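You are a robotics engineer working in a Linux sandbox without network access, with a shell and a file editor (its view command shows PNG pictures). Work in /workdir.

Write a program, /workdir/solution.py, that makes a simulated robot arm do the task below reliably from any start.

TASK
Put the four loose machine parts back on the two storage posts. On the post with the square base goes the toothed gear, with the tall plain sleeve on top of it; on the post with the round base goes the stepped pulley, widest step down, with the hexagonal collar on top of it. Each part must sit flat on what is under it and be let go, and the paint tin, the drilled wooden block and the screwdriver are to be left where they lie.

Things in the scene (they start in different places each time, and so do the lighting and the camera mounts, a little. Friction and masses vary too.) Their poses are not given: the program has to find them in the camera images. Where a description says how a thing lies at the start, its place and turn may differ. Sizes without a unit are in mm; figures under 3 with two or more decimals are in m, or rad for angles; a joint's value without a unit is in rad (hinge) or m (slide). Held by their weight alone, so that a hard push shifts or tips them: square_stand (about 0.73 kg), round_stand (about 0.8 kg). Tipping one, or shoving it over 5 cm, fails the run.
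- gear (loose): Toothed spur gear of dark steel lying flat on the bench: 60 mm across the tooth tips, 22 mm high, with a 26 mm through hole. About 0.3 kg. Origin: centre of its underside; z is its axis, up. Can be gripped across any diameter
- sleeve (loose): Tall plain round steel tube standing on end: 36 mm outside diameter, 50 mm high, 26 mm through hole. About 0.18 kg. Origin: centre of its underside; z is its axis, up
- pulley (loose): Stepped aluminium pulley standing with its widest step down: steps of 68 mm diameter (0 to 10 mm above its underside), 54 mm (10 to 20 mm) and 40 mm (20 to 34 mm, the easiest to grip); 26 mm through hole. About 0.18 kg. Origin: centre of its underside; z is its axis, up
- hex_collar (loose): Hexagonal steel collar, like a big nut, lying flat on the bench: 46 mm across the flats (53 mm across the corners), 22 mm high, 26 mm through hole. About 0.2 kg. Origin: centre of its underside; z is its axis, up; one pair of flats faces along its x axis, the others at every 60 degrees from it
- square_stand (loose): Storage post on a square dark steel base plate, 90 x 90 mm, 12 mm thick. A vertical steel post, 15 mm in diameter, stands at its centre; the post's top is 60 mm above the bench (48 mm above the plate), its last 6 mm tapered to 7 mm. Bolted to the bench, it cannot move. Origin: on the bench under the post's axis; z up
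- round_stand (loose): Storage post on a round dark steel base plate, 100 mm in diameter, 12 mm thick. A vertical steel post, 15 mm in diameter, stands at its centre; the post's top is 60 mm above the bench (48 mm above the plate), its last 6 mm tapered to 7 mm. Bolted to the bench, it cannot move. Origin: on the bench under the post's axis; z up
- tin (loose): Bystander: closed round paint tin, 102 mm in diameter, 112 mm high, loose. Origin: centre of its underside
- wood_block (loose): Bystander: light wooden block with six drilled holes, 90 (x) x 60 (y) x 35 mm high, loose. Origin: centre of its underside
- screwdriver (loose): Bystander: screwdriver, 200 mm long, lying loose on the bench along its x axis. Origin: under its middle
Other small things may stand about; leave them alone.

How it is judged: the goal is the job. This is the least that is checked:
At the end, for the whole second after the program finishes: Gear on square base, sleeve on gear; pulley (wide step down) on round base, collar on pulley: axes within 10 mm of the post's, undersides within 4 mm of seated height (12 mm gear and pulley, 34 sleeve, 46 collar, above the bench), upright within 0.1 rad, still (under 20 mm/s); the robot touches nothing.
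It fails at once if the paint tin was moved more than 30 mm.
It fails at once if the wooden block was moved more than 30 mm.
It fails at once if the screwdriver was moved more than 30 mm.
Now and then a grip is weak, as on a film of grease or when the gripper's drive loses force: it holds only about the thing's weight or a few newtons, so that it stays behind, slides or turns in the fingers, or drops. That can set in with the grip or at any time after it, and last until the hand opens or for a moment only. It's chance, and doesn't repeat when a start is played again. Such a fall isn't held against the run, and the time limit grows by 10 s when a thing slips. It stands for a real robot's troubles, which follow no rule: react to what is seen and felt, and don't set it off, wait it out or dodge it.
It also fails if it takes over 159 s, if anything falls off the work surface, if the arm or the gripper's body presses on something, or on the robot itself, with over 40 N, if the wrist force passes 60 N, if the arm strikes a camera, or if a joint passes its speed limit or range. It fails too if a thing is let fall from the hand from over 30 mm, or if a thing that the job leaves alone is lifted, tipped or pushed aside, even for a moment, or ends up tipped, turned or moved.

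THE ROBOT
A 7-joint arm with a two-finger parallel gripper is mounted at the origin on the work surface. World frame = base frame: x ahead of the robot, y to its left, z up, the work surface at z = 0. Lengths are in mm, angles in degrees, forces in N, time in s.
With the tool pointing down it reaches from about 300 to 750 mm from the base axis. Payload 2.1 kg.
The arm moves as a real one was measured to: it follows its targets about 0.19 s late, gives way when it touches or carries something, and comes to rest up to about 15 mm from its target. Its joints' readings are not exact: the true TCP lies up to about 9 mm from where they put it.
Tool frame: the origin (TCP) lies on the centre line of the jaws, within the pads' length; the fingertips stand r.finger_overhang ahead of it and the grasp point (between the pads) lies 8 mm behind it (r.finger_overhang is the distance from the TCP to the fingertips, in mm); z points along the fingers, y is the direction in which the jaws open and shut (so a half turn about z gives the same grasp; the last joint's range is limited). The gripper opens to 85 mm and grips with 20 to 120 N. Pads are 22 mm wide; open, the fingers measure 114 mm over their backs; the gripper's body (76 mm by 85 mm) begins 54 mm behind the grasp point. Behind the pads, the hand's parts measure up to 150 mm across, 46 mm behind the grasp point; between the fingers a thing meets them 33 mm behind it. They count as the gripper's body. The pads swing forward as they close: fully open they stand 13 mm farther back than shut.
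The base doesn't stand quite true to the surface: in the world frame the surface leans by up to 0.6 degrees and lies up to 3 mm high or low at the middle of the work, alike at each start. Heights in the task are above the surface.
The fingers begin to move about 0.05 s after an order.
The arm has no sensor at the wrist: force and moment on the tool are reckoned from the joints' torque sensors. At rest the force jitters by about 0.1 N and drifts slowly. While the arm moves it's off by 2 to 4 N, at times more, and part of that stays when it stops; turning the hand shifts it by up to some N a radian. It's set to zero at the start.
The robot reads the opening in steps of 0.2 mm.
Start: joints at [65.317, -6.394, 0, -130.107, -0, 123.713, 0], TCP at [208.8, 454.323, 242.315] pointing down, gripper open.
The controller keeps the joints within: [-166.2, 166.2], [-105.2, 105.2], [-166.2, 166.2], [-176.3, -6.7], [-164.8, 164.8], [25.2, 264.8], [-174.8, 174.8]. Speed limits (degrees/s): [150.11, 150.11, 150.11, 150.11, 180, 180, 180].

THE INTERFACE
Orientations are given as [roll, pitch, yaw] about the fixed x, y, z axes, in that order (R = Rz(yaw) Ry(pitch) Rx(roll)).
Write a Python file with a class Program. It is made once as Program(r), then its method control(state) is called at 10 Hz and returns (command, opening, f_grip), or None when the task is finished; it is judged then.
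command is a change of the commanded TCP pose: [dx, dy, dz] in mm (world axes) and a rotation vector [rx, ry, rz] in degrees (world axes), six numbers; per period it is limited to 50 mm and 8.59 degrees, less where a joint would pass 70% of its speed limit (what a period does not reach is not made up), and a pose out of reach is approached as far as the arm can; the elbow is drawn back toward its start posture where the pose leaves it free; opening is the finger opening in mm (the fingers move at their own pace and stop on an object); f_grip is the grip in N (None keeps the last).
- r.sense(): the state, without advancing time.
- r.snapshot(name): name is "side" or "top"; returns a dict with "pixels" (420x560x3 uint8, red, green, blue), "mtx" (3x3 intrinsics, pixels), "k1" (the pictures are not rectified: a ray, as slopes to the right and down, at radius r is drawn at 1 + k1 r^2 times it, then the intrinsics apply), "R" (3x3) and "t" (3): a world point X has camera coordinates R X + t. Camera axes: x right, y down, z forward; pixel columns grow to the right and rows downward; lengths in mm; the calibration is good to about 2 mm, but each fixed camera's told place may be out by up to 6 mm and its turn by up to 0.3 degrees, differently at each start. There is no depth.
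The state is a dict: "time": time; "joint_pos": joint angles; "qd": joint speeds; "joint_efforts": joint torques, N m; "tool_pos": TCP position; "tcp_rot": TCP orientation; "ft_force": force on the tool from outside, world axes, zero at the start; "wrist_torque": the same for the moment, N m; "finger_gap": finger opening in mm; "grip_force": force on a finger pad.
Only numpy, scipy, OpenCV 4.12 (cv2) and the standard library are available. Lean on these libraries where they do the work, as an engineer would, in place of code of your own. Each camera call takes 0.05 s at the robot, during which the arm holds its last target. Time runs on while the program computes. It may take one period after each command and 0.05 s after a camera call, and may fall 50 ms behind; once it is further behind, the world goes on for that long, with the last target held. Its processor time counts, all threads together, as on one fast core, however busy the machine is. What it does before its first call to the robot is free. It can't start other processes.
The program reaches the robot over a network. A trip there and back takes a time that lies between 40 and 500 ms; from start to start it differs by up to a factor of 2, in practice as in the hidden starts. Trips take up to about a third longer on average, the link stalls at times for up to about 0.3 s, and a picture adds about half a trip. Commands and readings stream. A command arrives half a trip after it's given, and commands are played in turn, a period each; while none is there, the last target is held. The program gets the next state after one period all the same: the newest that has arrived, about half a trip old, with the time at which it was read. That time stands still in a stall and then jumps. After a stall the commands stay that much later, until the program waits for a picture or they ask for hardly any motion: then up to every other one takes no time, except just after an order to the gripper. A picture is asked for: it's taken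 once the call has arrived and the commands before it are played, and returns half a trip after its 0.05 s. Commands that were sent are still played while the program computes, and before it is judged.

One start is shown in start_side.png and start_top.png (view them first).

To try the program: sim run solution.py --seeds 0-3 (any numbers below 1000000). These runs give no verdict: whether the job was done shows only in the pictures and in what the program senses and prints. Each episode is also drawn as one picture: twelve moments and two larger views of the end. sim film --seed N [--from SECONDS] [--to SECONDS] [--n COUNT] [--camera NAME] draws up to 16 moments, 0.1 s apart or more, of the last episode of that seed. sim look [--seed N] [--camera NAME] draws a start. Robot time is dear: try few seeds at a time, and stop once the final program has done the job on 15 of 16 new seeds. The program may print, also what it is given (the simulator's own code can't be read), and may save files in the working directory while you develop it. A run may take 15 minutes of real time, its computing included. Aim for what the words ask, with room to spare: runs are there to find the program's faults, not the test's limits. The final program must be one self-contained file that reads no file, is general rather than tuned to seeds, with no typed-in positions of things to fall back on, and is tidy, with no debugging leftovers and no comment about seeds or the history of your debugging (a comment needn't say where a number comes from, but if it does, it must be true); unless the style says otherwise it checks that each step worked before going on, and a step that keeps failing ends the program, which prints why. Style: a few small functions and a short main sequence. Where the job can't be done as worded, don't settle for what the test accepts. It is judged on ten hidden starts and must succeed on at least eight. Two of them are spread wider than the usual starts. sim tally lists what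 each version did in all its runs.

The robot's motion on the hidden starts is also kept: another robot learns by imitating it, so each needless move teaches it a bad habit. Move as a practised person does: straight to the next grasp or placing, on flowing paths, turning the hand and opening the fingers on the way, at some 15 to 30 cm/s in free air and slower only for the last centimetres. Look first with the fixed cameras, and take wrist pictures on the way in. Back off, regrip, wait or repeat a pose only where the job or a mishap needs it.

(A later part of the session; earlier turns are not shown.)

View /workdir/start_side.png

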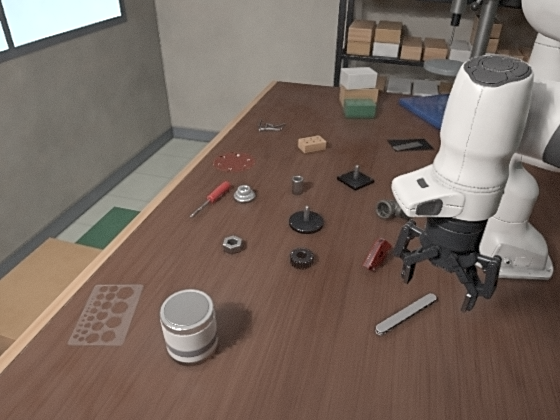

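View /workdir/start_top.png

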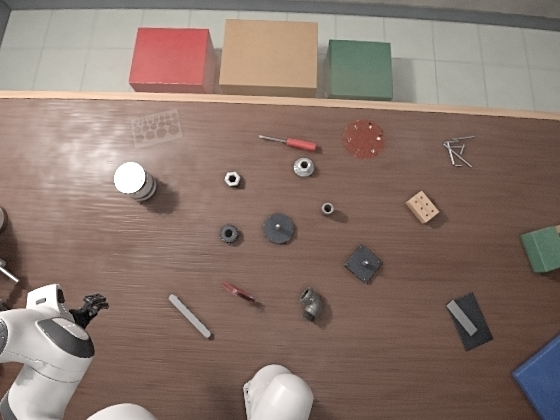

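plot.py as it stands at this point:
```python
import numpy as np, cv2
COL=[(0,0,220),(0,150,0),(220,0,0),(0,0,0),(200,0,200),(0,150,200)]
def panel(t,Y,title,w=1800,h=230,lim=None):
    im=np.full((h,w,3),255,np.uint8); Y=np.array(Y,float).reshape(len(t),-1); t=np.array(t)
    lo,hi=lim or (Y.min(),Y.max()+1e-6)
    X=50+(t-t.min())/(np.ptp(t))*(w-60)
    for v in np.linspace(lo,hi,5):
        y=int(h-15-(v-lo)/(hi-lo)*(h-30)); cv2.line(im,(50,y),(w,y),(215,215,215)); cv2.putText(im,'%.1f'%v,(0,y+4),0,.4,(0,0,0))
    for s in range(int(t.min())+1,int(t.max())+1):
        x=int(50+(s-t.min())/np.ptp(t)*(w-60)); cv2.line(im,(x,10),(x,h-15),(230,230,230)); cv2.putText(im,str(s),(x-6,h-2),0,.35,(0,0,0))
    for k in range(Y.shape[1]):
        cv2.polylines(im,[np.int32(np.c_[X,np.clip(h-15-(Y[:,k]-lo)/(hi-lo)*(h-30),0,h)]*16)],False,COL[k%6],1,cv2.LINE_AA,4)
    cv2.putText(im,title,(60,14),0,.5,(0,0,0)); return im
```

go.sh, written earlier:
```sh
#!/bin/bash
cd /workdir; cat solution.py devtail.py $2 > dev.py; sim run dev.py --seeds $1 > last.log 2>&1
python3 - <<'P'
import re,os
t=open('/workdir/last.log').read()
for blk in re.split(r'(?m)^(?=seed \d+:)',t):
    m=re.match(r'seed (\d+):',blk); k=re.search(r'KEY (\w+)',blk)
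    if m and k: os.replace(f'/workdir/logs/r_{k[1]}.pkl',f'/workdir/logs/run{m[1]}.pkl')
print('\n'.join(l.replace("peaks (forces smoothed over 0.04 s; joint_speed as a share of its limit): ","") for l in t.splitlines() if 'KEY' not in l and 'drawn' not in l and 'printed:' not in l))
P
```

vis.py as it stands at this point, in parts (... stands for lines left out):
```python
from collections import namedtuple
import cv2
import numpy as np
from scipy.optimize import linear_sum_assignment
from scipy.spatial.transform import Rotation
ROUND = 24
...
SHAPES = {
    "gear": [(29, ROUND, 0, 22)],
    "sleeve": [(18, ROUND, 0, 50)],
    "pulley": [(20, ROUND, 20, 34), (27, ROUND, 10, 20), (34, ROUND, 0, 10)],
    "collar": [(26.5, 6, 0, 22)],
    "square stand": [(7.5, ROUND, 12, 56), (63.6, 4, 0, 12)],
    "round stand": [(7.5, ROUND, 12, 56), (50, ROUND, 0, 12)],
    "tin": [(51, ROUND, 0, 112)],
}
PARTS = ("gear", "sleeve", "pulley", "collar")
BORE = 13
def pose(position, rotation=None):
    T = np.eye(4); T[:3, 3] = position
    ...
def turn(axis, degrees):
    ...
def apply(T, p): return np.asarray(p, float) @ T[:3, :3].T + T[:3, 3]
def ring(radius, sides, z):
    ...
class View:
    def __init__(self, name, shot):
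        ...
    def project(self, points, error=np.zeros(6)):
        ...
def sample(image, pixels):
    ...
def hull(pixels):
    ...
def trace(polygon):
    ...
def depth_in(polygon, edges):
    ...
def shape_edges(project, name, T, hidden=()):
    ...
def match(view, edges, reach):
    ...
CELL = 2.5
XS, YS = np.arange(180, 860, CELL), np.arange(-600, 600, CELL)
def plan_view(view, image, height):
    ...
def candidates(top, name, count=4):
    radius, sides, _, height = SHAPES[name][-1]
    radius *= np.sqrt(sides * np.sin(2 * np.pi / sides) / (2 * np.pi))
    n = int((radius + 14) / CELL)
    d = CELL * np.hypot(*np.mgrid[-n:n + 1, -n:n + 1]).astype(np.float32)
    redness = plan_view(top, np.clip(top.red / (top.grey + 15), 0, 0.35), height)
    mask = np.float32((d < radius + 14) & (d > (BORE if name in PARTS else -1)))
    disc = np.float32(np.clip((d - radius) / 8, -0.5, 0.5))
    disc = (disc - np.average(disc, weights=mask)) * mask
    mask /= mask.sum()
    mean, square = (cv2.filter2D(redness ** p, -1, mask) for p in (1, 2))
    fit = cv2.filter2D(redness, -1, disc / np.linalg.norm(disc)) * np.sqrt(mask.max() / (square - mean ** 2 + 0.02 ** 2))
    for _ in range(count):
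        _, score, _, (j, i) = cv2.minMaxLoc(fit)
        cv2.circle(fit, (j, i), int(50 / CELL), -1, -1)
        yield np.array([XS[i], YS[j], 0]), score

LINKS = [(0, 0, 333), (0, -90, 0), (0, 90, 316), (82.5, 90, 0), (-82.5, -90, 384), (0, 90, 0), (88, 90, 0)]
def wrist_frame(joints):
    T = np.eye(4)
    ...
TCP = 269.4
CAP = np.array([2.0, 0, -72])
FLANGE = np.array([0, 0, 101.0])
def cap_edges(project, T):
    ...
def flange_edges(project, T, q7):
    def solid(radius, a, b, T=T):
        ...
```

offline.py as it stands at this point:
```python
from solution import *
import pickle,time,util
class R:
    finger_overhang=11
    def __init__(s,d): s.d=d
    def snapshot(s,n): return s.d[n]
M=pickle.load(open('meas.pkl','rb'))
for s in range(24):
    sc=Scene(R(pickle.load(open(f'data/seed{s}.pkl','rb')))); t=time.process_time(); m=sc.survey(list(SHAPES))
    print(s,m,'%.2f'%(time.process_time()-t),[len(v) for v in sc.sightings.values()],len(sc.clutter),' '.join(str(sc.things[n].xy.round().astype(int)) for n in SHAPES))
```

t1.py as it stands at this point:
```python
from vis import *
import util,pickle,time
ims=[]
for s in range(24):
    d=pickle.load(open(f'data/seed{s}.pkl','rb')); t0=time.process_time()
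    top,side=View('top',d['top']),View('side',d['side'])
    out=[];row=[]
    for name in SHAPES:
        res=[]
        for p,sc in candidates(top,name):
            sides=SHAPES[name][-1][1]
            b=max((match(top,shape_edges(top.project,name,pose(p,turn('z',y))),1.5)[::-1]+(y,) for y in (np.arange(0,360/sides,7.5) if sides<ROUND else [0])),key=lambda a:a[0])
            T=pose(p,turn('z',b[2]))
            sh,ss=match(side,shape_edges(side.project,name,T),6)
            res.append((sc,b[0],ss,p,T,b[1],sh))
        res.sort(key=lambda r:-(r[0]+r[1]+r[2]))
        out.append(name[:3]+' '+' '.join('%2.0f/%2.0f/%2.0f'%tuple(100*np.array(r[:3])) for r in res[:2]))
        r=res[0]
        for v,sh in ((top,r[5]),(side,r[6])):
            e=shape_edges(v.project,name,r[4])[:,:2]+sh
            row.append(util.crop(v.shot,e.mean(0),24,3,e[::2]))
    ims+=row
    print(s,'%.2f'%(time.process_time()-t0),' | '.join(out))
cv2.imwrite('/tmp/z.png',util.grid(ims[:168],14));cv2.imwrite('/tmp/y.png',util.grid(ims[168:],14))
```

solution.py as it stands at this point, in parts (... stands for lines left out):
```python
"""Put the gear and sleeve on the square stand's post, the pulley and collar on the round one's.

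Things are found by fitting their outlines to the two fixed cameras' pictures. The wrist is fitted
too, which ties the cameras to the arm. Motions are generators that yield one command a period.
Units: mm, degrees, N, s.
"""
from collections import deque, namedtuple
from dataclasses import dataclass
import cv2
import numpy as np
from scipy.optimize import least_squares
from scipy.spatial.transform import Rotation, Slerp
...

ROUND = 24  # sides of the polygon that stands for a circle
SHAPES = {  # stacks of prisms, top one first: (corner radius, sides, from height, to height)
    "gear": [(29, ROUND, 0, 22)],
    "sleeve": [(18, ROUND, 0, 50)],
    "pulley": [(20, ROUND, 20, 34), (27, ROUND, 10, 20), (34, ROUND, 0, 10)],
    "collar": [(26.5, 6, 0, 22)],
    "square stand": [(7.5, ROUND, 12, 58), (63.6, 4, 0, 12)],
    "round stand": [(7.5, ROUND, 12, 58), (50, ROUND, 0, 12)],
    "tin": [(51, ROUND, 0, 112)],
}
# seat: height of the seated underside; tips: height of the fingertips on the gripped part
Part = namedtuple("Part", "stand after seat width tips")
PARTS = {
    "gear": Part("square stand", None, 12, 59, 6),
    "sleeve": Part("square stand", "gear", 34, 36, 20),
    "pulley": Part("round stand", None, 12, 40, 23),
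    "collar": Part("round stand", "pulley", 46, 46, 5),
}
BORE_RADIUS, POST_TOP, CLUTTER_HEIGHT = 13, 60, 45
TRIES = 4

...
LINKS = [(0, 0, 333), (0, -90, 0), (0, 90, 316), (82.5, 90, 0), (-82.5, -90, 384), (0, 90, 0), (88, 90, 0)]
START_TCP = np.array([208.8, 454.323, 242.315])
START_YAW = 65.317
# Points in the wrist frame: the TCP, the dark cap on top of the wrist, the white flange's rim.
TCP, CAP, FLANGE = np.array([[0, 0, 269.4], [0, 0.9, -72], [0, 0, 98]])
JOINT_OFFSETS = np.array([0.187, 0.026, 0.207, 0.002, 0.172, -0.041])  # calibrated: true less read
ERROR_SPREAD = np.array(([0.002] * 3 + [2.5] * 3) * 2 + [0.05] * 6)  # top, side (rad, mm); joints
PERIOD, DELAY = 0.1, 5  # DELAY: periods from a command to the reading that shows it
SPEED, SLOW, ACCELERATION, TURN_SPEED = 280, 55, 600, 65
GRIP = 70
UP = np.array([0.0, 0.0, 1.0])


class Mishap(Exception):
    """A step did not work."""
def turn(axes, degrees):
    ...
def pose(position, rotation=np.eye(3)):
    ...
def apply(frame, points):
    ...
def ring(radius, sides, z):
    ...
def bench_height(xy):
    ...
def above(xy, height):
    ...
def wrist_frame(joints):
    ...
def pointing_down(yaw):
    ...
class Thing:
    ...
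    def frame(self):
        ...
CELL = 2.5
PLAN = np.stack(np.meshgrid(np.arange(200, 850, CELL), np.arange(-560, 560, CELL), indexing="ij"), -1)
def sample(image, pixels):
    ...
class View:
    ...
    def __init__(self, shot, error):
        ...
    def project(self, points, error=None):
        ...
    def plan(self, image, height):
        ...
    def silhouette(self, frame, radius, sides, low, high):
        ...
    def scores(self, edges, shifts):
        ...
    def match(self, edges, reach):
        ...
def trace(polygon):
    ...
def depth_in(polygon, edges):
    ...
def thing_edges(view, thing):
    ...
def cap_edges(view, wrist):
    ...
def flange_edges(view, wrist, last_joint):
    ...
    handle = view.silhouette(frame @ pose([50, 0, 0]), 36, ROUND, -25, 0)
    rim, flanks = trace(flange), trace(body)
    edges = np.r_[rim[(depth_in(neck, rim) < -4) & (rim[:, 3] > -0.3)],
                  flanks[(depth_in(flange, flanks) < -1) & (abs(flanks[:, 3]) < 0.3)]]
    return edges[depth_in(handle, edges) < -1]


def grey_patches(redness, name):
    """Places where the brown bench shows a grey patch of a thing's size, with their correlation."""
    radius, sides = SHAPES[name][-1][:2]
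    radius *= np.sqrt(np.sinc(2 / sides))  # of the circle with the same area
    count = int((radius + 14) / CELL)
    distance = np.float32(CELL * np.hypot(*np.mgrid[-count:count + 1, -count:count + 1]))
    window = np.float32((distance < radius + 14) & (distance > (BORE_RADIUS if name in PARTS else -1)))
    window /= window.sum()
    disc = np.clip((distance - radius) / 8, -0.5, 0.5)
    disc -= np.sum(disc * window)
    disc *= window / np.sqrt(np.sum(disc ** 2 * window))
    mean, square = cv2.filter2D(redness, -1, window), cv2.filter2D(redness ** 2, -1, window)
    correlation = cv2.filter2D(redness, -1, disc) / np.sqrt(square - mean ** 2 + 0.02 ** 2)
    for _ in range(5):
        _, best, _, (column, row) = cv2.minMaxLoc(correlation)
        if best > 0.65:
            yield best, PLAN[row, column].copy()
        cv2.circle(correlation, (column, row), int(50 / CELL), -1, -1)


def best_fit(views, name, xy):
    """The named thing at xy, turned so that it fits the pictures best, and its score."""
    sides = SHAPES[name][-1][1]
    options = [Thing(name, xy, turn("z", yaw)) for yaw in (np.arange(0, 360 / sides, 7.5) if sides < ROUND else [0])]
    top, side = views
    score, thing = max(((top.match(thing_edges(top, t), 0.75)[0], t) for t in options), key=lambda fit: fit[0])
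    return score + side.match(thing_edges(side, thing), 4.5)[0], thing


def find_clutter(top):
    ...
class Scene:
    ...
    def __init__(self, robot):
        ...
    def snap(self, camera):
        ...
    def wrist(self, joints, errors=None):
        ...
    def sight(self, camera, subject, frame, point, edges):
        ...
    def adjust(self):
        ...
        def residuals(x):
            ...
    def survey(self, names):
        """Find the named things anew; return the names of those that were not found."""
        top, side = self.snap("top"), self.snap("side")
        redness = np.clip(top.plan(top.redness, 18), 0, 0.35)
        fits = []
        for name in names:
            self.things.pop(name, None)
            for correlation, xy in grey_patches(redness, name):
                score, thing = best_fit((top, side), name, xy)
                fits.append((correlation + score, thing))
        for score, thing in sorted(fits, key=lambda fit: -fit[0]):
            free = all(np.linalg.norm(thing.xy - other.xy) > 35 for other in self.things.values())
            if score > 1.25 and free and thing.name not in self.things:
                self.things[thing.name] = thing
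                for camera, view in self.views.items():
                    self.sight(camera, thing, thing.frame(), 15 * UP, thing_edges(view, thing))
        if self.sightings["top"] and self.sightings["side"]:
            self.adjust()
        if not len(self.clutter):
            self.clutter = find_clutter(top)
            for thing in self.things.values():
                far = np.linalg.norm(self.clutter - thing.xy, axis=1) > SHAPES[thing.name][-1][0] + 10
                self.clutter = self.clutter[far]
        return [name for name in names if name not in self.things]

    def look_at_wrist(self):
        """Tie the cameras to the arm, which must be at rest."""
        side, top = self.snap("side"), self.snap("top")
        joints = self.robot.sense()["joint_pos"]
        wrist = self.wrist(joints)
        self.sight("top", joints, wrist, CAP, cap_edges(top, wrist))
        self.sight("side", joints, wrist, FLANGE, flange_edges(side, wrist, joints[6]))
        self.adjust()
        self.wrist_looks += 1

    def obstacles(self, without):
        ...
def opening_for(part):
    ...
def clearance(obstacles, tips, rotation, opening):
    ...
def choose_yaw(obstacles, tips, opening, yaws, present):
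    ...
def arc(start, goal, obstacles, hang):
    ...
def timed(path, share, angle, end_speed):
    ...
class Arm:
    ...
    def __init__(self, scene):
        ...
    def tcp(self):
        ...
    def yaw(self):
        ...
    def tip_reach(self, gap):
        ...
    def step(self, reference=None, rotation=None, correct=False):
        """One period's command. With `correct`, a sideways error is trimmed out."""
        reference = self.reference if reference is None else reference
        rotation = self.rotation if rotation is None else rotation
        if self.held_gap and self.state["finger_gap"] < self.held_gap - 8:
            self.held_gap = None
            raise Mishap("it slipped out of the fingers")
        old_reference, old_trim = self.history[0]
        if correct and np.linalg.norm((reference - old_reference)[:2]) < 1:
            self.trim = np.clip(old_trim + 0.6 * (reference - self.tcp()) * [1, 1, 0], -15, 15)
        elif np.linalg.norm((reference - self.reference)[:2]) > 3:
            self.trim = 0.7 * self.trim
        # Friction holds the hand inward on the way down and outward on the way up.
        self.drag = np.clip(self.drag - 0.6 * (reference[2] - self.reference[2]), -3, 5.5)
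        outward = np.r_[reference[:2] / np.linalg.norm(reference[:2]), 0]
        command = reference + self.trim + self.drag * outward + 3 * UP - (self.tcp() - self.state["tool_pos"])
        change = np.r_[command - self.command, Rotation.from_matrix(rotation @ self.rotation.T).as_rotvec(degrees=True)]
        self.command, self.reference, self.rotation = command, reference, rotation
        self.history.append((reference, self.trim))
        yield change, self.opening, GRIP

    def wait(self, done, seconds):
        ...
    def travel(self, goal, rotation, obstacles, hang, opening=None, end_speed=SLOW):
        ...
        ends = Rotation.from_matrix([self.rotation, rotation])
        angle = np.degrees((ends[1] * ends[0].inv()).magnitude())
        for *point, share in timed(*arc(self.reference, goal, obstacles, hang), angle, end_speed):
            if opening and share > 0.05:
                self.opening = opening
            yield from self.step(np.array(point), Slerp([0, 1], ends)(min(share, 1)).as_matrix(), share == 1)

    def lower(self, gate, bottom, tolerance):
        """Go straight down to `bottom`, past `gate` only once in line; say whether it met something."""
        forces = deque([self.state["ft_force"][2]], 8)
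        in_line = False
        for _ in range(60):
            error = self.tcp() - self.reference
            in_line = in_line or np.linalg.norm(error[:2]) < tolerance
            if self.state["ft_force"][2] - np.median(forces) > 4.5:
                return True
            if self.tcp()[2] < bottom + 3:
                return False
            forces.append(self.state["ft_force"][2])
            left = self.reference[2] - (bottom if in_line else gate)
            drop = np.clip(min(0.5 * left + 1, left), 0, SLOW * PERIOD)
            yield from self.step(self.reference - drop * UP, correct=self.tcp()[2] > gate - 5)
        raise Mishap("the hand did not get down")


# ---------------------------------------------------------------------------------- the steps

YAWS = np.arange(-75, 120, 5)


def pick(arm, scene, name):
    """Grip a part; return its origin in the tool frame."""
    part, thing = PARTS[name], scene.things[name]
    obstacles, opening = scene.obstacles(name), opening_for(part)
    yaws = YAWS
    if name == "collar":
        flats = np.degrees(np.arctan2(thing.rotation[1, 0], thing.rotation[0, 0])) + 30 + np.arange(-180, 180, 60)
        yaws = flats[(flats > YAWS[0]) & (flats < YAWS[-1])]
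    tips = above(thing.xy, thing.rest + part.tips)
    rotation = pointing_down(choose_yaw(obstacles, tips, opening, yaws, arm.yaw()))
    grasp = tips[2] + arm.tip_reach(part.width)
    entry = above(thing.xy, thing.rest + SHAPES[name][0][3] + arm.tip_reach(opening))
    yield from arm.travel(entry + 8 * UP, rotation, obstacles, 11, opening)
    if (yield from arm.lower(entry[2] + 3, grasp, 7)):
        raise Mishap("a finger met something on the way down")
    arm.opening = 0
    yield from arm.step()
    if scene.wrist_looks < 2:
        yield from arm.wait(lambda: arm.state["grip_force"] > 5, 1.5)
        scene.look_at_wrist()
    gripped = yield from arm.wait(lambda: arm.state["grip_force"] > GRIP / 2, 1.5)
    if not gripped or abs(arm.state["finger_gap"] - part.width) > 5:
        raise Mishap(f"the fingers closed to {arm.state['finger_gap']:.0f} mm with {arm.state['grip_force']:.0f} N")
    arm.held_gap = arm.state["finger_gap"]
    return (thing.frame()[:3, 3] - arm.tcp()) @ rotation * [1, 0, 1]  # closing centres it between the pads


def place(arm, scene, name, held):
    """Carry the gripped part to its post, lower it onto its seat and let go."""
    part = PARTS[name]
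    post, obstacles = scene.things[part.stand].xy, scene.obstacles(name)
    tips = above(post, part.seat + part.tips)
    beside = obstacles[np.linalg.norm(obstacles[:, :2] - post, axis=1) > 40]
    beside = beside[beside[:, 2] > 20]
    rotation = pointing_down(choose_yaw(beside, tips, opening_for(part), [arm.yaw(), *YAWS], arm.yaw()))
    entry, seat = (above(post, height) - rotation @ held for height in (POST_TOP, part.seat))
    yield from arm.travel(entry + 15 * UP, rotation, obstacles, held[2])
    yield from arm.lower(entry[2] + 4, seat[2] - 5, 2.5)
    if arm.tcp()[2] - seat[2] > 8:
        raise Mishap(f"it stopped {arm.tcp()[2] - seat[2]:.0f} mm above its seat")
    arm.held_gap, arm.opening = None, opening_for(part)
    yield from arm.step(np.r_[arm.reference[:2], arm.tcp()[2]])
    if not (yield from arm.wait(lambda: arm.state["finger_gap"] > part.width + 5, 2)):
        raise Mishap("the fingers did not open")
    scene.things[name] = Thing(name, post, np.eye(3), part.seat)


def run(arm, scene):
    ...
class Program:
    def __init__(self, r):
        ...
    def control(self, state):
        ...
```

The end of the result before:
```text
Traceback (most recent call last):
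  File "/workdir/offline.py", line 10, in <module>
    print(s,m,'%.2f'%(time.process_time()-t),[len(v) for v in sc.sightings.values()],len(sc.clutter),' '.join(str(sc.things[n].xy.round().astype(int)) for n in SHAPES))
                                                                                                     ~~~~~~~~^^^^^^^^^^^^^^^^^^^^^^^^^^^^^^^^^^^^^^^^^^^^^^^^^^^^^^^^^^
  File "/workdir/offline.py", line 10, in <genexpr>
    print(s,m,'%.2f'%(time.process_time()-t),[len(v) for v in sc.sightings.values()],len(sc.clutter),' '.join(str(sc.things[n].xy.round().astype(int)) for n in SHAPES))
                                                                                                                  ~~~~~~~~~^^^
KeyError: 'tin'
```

```bash
cd /workdir; python3 - <<'E'
s=open('solution.py').read()
s=s.replace('''def grey_patches(redness, name):''','''def grey_patches(top, name):''')
s=s.replace('''    radius, sides = SHAPES[name][-1][:2]
''','''    radius, sides, _, height = SHAPES[name][-1]
    redness = np.clip(top.plan(top.redness, 0.8 * height), 0, 0.35)
''')
s=s.replace('''        redness = np.clip(top.plan(top.redness, 18), 0, 0.35)
''','').replace('grey_patches(redness, name):','grey_patches(top, name):')
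s=s.replace("top.match(thing_edges(top, t), 0.75)","top.match(thing_edges(top, t), 1.5)")
open('solution.py','w').write(s)
E
sed -i 's/for n in SHAPES))$/for n in SHAPES if n in sc.things))/' offline.py; OMP_NUM_THREADS=1 python3 offline.py; OMP_NUM_THREADS=1 python3 -m cProfile -s cumtime offline.py | grep -A28 ncalls
```

```text
0 [] 1.24 [7, 6] 6525 [560 258] [ 493 -240] [448 328] [ 648 -276] [ 592 -105] [502  70] [621 496]
1 [] 1.18 [7, 7] 5636 [ 541 -204] [540 297] [540  -5] [381 348] [ 665 -165] [429  47] [605 455]
2 [] 1.17 [7, 7] 6328 [508   4] [557 288] [ 537 -266] [689  78] [669 254] [ 649 -195] [571 422]
3 [] 1.18 [7, 7] 6324 [646 128] [469 -19] [ 555 -162] [ 363 -286] [390 312] [694  27] [527 457]
4 [] 1.17 [7, 6] 6198 [623 302] [444 332] [559 120] [601   4] [ 395 -305] [ 594 -170] [594 409]
5 [] 1.18 [7, 7] 5836 [505 379] [572  57] [550 231] [ 383 -280] [ 597 -141] [484   6] [604 490]
6 [] 1.15 [7, 7] 5570 [482 107] [ 576 -291] [627 226] [ 492 -230] [386 219] [524 -73] [618 483]
7 [] 1.18 [7, 7] 5395 [ 601 -190] [626 196] [612 112] [523 -33] [ 488 -347] [482 294] [567 484]
8 [] 1.22 [7, 7] 6721 [576  -8] [470 -84] [648 275] [ 487 -219] [366 256] [ 612 -305] [622 470]
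9 [] 1.23 [7, 7] 5129 [462 -29] [ 585 -155] [646  46] [638 255] [ 484 -260] [538 270] [562 503]
10 [] 1.21 [7, 7] 6558 [545 210] [590 294] [661 -85] [ 658 -277] [549   0] [ 533 -318] [585 417]
11 [] 1.18 [7, 7] 5624 [ 520 -368] [643 205] [603 -96] [577  91] [ 683 -211] [524 262] [609 490]
12 [] 1.32 [7, 7] 5742 [606 204] [ 569 -211] [ 680 -227] [500  96] [397 377] [572 -40] [628 439]
13 [] 1.19 [7, 6] 5135 [ 553 -131] [548 344] [452 -39] [611 164] [586 -18] [ 663 -226] [641 454]
14 [] 1.24 [7, 7] 5854 [536 303] [682  86] [ 418 -142] [ 602 -236] [654 237] [451  -6] [543 453]
15 [] 1.30 [7, 7] 5423 [549 282] [445  88] [676  73] [ 526 -187] [ 568 -317] [664 273] [554 425]
16 [] 1.25 [7, 7] 5365 [ 610 -322] [ 392 -198] [468 251] [537 186] [713  82] [433  37] [600 444]
17 [] 1.24 [7, 7] 5798 [651  64] [597 179] [ 428 -168] [ 525 -303] [424  69] [513 275] [597 424]
18 [] 1.22 [7, 7] 5926 [436  -5] [643 178] [711  74] [ 639 -182] [ 491 -307] [450 314] [608 427]
19 [] 1.17 [7, 7] 5495 [510 262] [ 529 -194] [675 -92] [451  60] [ 445 -341] [647 160] [633 490]
20 [] 1.27 [7, 7] 6456 [ 408 -348] [406 252] [621 -73] [567 225] [ 648 -302] [ 449 -139] [601 464]
21 [] 1.28 [7, 6] 4516 [ 667 -252] [ 336 -347] [446   9] [646 -77] [428 339] [697 141] [626 473]
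22 [] 1.20 [7, 6] 6655 [643 236] [ 488 -309] [475  23] [357 328] [706  28] [ 587 -207] [613 439]
23 [] 1.21 [7, 7] 6000 [629 -30] [580 201] [666 240] [ 435 -324] [488 -14] [ 601 -159] [591 483]
   ncalls  tottime  percall  cumtime  percall filename:lineno(function)
    512/1    0.006    0.000   37.620   37.620 {built-in method builtins.exec}
        1    0.038    0.038   37.620   37.620 offline.py:1(<module>)
       24    0.072    0.003   36.911    1.538 solution.py:307(survey)
      760    0.151    0.000   21.884    0.029 solution.py:218(grey_patches)
      504   18.723    0.037   18.723    0.037 {filter2D}
      592    0.021    0.000    8.162    0.014 solution.py:239(best_fit)
    26763    3.671    0.000    5.975    0.000 solution.py:131(project)
     2929    0.165    0.000    5.836    0.002 solution.py:184(thing_edges)
6575/4574    0.013    0.000    5.656    0.001 {built-in method builtins.max}
     2593    0.014    0.000    5.642    0.002 solution.py:244(<genexpr>)
      216    0.012    0.000    3.673    0.017 solution.py:139(plan)
     2929    0.123    0.000    3.592    0.001 solution.py:156(match)
       24    0.001    0.000    3.541    0.148 solution.py:287(adjust)
       24    0.001    0.000    3.539    0.147 _util.py:684(inner)
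       24    0.003    0.000    3.538    0.147 least_squares.py:266(least_squares)
       24    0.000    0.000    3.213    0.134 trf.py:113(trf)
       24    0.017    0.001    3.212    0.134 trf.py:415(trf_no_bounds)
      233    0.015    0.000    3.120    0.013 _numdiff.py:278(approx_derivative)
     5858    1.039    0.000    3.099    0.001 solution.py:147(scores)
      233    0.048    0.000    3.061    0.013 _numdiff.py:663(_dense_difference)
     7781    0.022    0.000    2.975    0.000 _differentiable_functions.py:413(__call__)
     7456    0.045    0.000    2.970    0.000 _numdiff.py:871(__call__)
     7781    0.024    0.000    2.938    0.000 least_squares.py:262(__call__)
     7781    0.720    0.000    2.914    0.000 solution.py:291(residuals)
      233    0.001    0.000    2.843    0.012 _differentiable_functions.py:739(jac)
      233    0.002    0.000    2.836    0.012 _differentiable_functions.py:702(_update_jac)
      209    0.005    0.000    2.832    0.014 _differentiable_functions.py:438(__call__)
       71    0.004    0.000    1.784    0.025 __init__.py:1(<module>)
```

```bash
cd /workdir; ./go.sh 0-3
cat > show.py <<'E'
import pickle,sys,cv2,numpy as np
from plot import panel
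log,pics,err=pickle.load(open(f'logs/run{sys.argv[1]}.pkl','rb'))
if len(sys.argv)>2: log=[l for l in log if float(sys.argv[2])<l['st']['time']<float(sys.argv[3])]
t=[l['st']['time'] for l in log]
v=np.linalg.norm(np.diff([l['tcp'] for l in log],axis=0),axis=1)/np.maximum(np.diff(t),.05)
cv2.imwrite('/tmp/z.png',np.vstack([panel(t,[[l['tcp'][2],l['ref'][2],l['st']['finger_gap'],l['st']['grip_force']] for l in log],'z ref gap grip',lim=(0,160),h=330),
 panel(t,[np.r_[(l['tcp']-l['ref'])[:2],l['trim'][:2]] for l in log],'err xy, trim',lim=(-12,12),h=330),
 panel(t,[l['st']['ft_force'] for l in log],'F',lim=(-12,20)),panel(t[1:],v,'speed',lim=(0,320))]))
E
python3 show.py 0; ls -t pics | head -4
```

View /tmp/z.png

```text
seed 0: ran (19.61 s, 0.55 s of it while the program computed)
  {'wrist_N': 9.86, 'joint_speed': 0.19}
    pulley the hand did not get down
seed 1: ran (19.03 s, 0.86 s of it while the program computed)
  {'wrist_N': 11.41, 'joint_speed': 0.24}
    pulley the hand did not get down
seed 2: ran (28.63 s, 0.67 s of it while the program computed)
  {'wrist_N': 16.92, 'joint_speed': 0.32}
    sleeve the hand did not get down
seed 3: ran (18.53 s, 0.49 s of it while the program computed)
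  {'wrist_N': 12.5, 'joint_speed': 0.25}
    gear the hand did not get down
4 run
film_36_3.png
film_36_2.png
film_36_1.png
film_36_0.png
```

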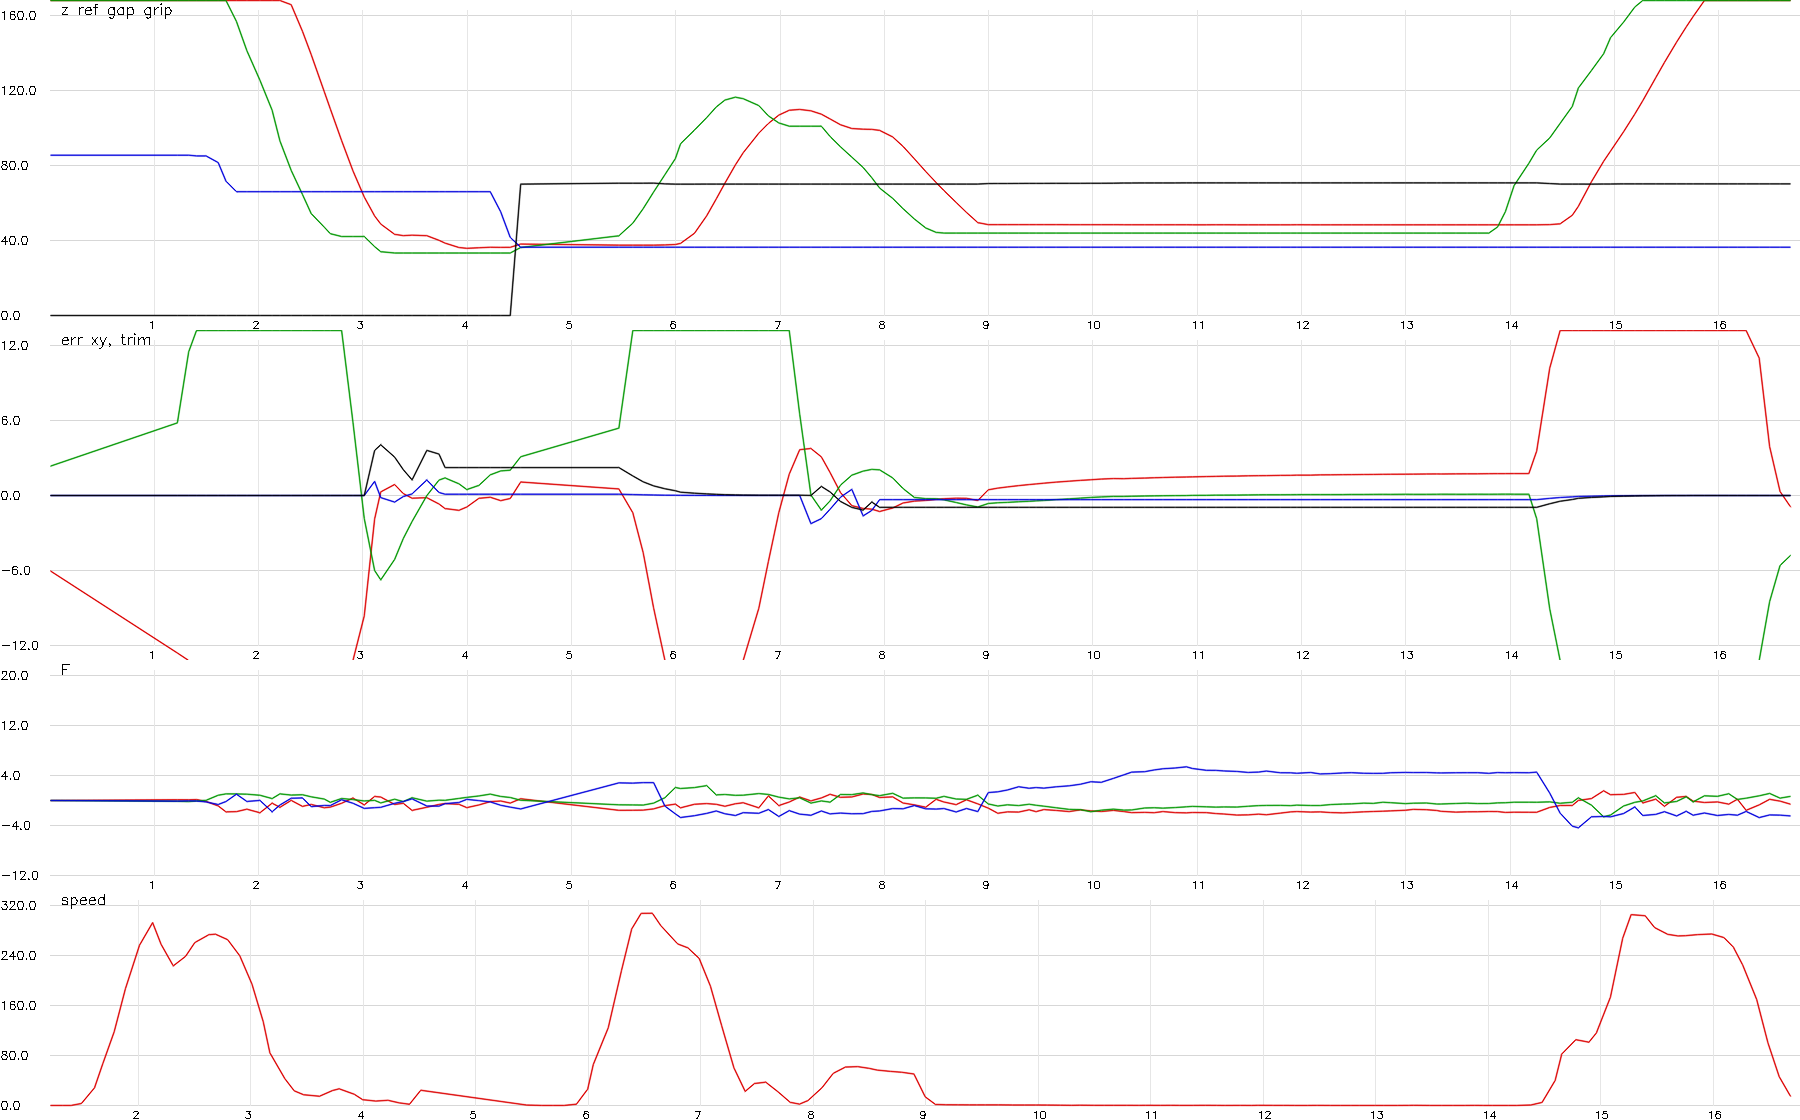

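```bash
cd /workdir; python3 - <<'E'
s=open('solution.py').read()
a=s.index('    def lower(self'); b=s.index('# ---------------------------------------------------------------------------------- the steps')
s=s[:a]+'''    def lower(self, gate, goal, tolerance, press=0):
        """Go straight down to the height `goal`, past `gate` only once in line with the path.

        Stops early on meeting something, and returns the height that was left to go.
        """
        forces = deque([self.state["ft_force"][2]], 8)
        in_line = False
        for _ in range(50):
            tcp, force = self.tcp(), self.state["ft_force"][2]
            stuck = self.history[0][0][2] <= goal - press and np.abs(self.state["qd"]).max() < 1
            if tcp[2] < goal + 3 or force - np.median(forces) > 6 or stuck:
                return tcp[2] - goal
            forces.append(force)
            in_line = in_line or np.linalg.norm((tcp - self.reference)[:2]) < tolerance
            left = self.reference[2] - (goal - press if in_line else gate)
            drop = np.clip(min(0.4 * left + 1, left), 0, SLOW * PERIOD)
            yield from self.step(self.reference - drop * UP, correct=True)
        raise Mishap("the hand would not come into line")


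'''+s[b:]
s=s.replace("self.trim = np.clip(old_trim + 0.6 * (reference - self.tcp()) * [1, 1, 0], -15, 15)",
"wanted = old_trim + (reference - self.tcp()) * [1, 1, 0]\n            self.trim = np.clip(self.trim + 0.2 * (wanted - self.trim), -12, 12)")
s=s.replace("+ 3 * UP - (self.tcp()","+ UP - (self.tcp()")
s=s.replace("280, 55, 600, 65","280, 55, 500, 65")
s=s.replace("entry + 8 * UP, rotation","entry + 22 * UP, rotation").replace("entry + 15 * UP, rotation","entry + 25 * UP, rotation")
s=s.replace("if (yield from arm.lower(entry[2] + 3, grasp, 7)):","if (yield from arm.lower(entry[2] + 2, grasp, 8)) > 5:")
s=s.replace("""        yield from arm.wait(lambda: arm.state["grip_force"] > 5, 1.5)
""","")
s=s.replace("""    yield from arm.lower(entry[2] + 4, seat[2] - 5, 2.5)
    if arm.tcp()[2] - seat[2] > 8:
        raise Mishap(f"it stopped {arm.tcp()[2] - seat[2]:.0f} mm above its seat")
""","""    left = yield from arm.lower(entry[2] + 3, seat[2], 3, press=3)
    if left > 8:
        raise Mishap(f"it stopped {left:.0f} mm above its seat")
""")
s=s.replace("yield from arm.step(np.r_[arm.reference[:2], arm.tcp()[2]])","yield from arm.step(np.r_[arm.reference[:2], max(arm.reference[2], arm.tcp()[2] - 4)])")
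s=s.replace('''        side, top = self.snap("side"), self.snap("top")
        joints = self.robot.sense()["joint_pos"]
        wrist = self.wrist(joints)
        self.sight("top", joints, wrist, CAP, cap_edges(top, wrist))
        self.sight("side", joints, wrist, FLANGE, flange_edges(side, wrist, joints[6]))
''','''        for camera, point in (("side", FLANGE), ("top", CAP)):
            view, joints = self.snap(camera), self.robot.sense()["joint_pos"]
            wrist = self.wrist(joints)
            edges = cap_edges(view, wrist) if camera == "top" else flange_edges(view, wrist, joints[6])
            self.sight(camera, joints, wrist, point, edges)
''')
s=s.replace("part.width) > 5:","part.width + 2) > 5:")
open('solution.py','w').write(s)
E
./go.sh 0-3; python3 show.py 0; ls -t pics | head -4
```

View /tmp/z.png

```text
seed 0: ran (42.1 s, 0.8 s of it while the program computed)
  {'wrist_N': 11.68, 'joint_speed': 0.48}
seed 1: ran (37.96 s, 0.78 s of it while the program computed)
  {'wrist_N': 14.26, 'joint_speed': 0.26}
seed 2: ran (40.24 s, 0.43 s of it while the program computed)
  {'wrist_N': 15.84, 'joint_speed': 0.3}
seed 3: ran (40.18 s, 0.94 s of it while the program computed)
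  {'wrist_N': 12.98, 'joint_speed': 0.29}
4 run
film_40_3.png
film_40_2.png
film_40_1.png
film_40_0.png
```

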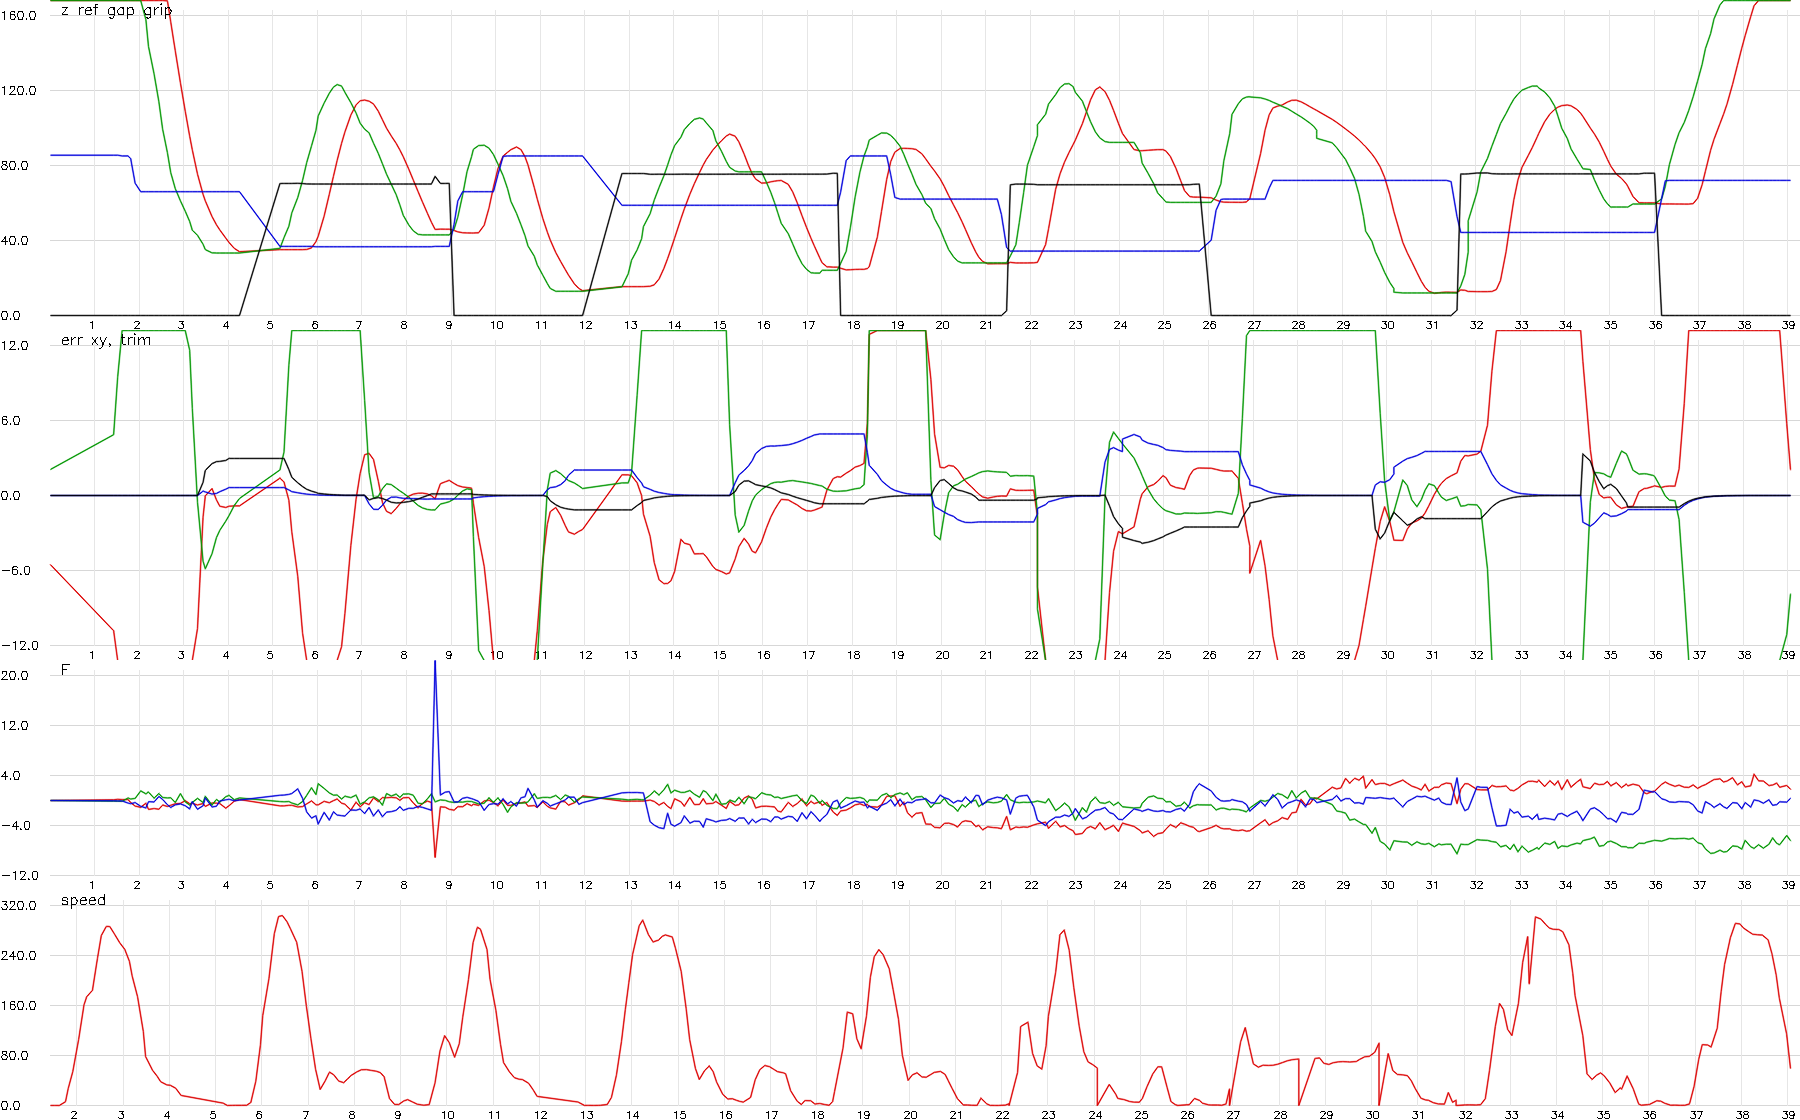

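View /workdir/pics/film_40_0.png

```bash
cd /workdir; cat > ends.py <<'E'
import pickle,sys,util,cv2,numpy as np
from solution import *
ims=[]
seeds=[s for a in sys.argv[1].split(',') for s in (range(int(a.split('-')[0]),int(a.split('-')[-1])+1))]
for s in seeds:
    log,pics,err=pickle.load(open(f'logs/run{s}.pkl','rb'))
    for n in ('square stand','round stand'):
        xy=log[-1]['things'][n][0]
        for cam,shot,_ in pics[-2:]:
            v=View(shot,err[:6] if cam=='top' else err[6:12])
            im=util.crop(shot,v.project(above(xy,35)),24,5); cv2.putText(im,str(s),(4,18),0,.6,(0,255,255),2); ims.append(im)
    ys=[np.degrees(np.arctan2(l['rot'][1,0],l['rot'][0,0])) for a,l in zip(log,log[1:]) if (a['open']==0)!=(l['open']==0)]
    print(s,'yaws',np.round(ys),'t %.1f'%log[-1]['st']['time'])
cv2.imwrite('/tmp/y.png',util.grid(ims,8))
E
python3 ends.py 0-3
python3 - <<'E'
from solution import *
import pickle,util
class R:
    finger_overhang=11
    def __init__(s,d): s.d=d
    def snapshot(s,n): return s.d[n]
ims=[]
for s in (0,5,9,11,18,22):
    sc=Scene(R(pickle.load(open(f'data/seed{s}.pkl','rb')))); sc.survey(list(SHAPES)); v=sc.views['top']
    im=v.plan(v.shot['pixels'],15)[:,:,::-1].copy(); ij=np.int32(np.round((sc.clutter-PLAN[0,0])/CELL)); im[ij[:,0],ij[:,1],1]=255
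    ims.append(cv2.resize(im[::-1,::-1],None,fx=1.5,fy=1.5))
cv2.imwrite('/tmp/z.png',util.grid(ims,3))
E
```

View /tmp/y.png

View /tmp/z.png

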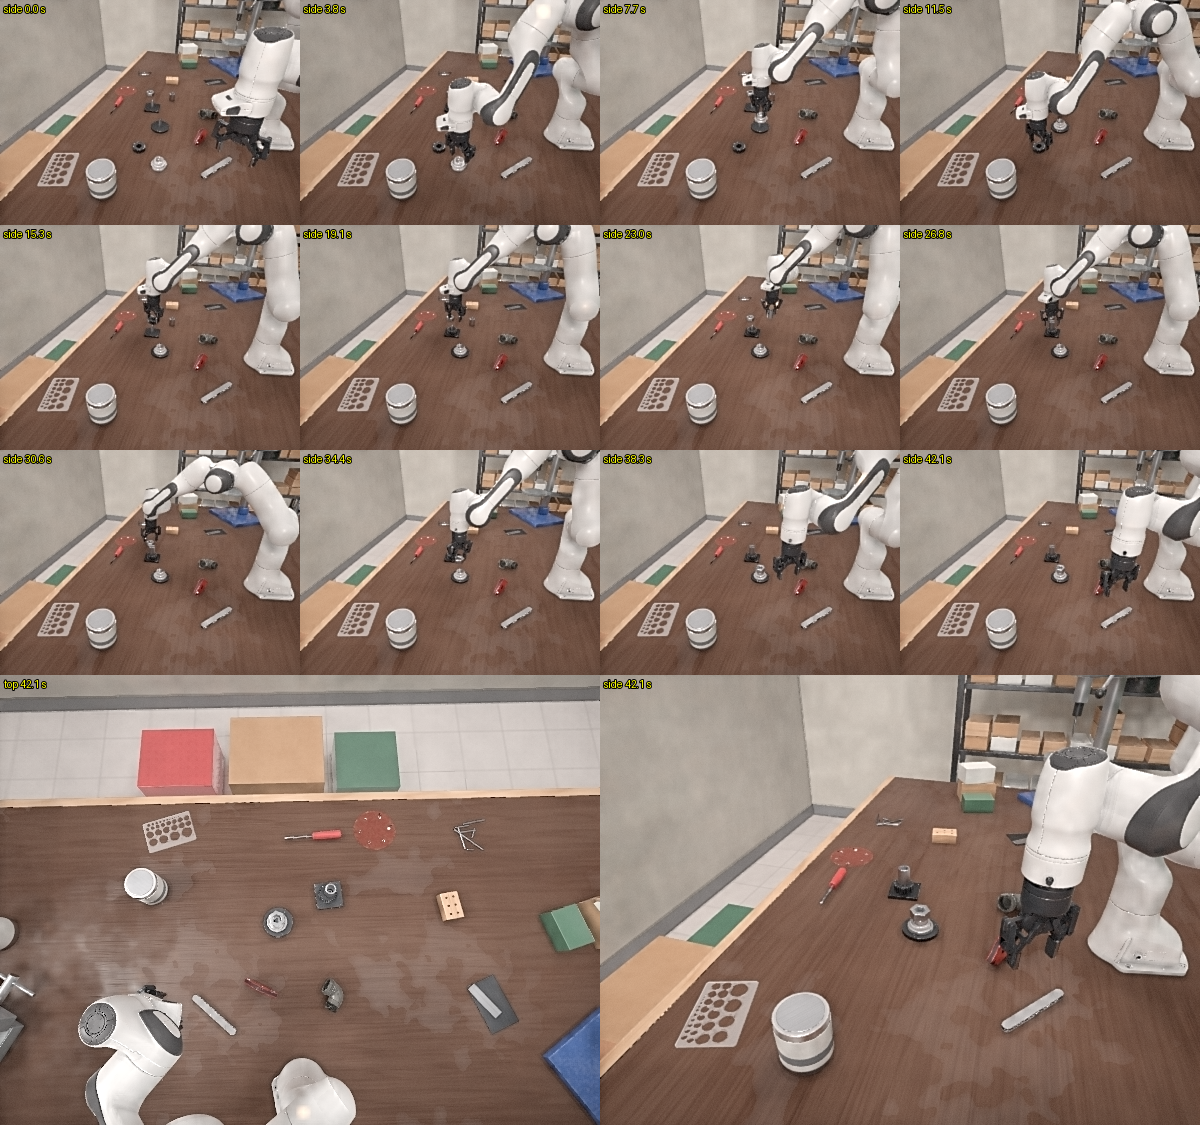

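```text
0 yaws [ 65.  65.  65.  65. 115. 115. -52. -52.] t 39.0
1 yaws [65. 65. 65. 65. 55. 55. 45. 45.] t 35.6
2 yaws [65. 30. 40. 40. 40. 40. 45. 45.] t 37.2
3 yaws [75. 75. 75. 75. 75. 75. 38. 38.] t 37.7
```

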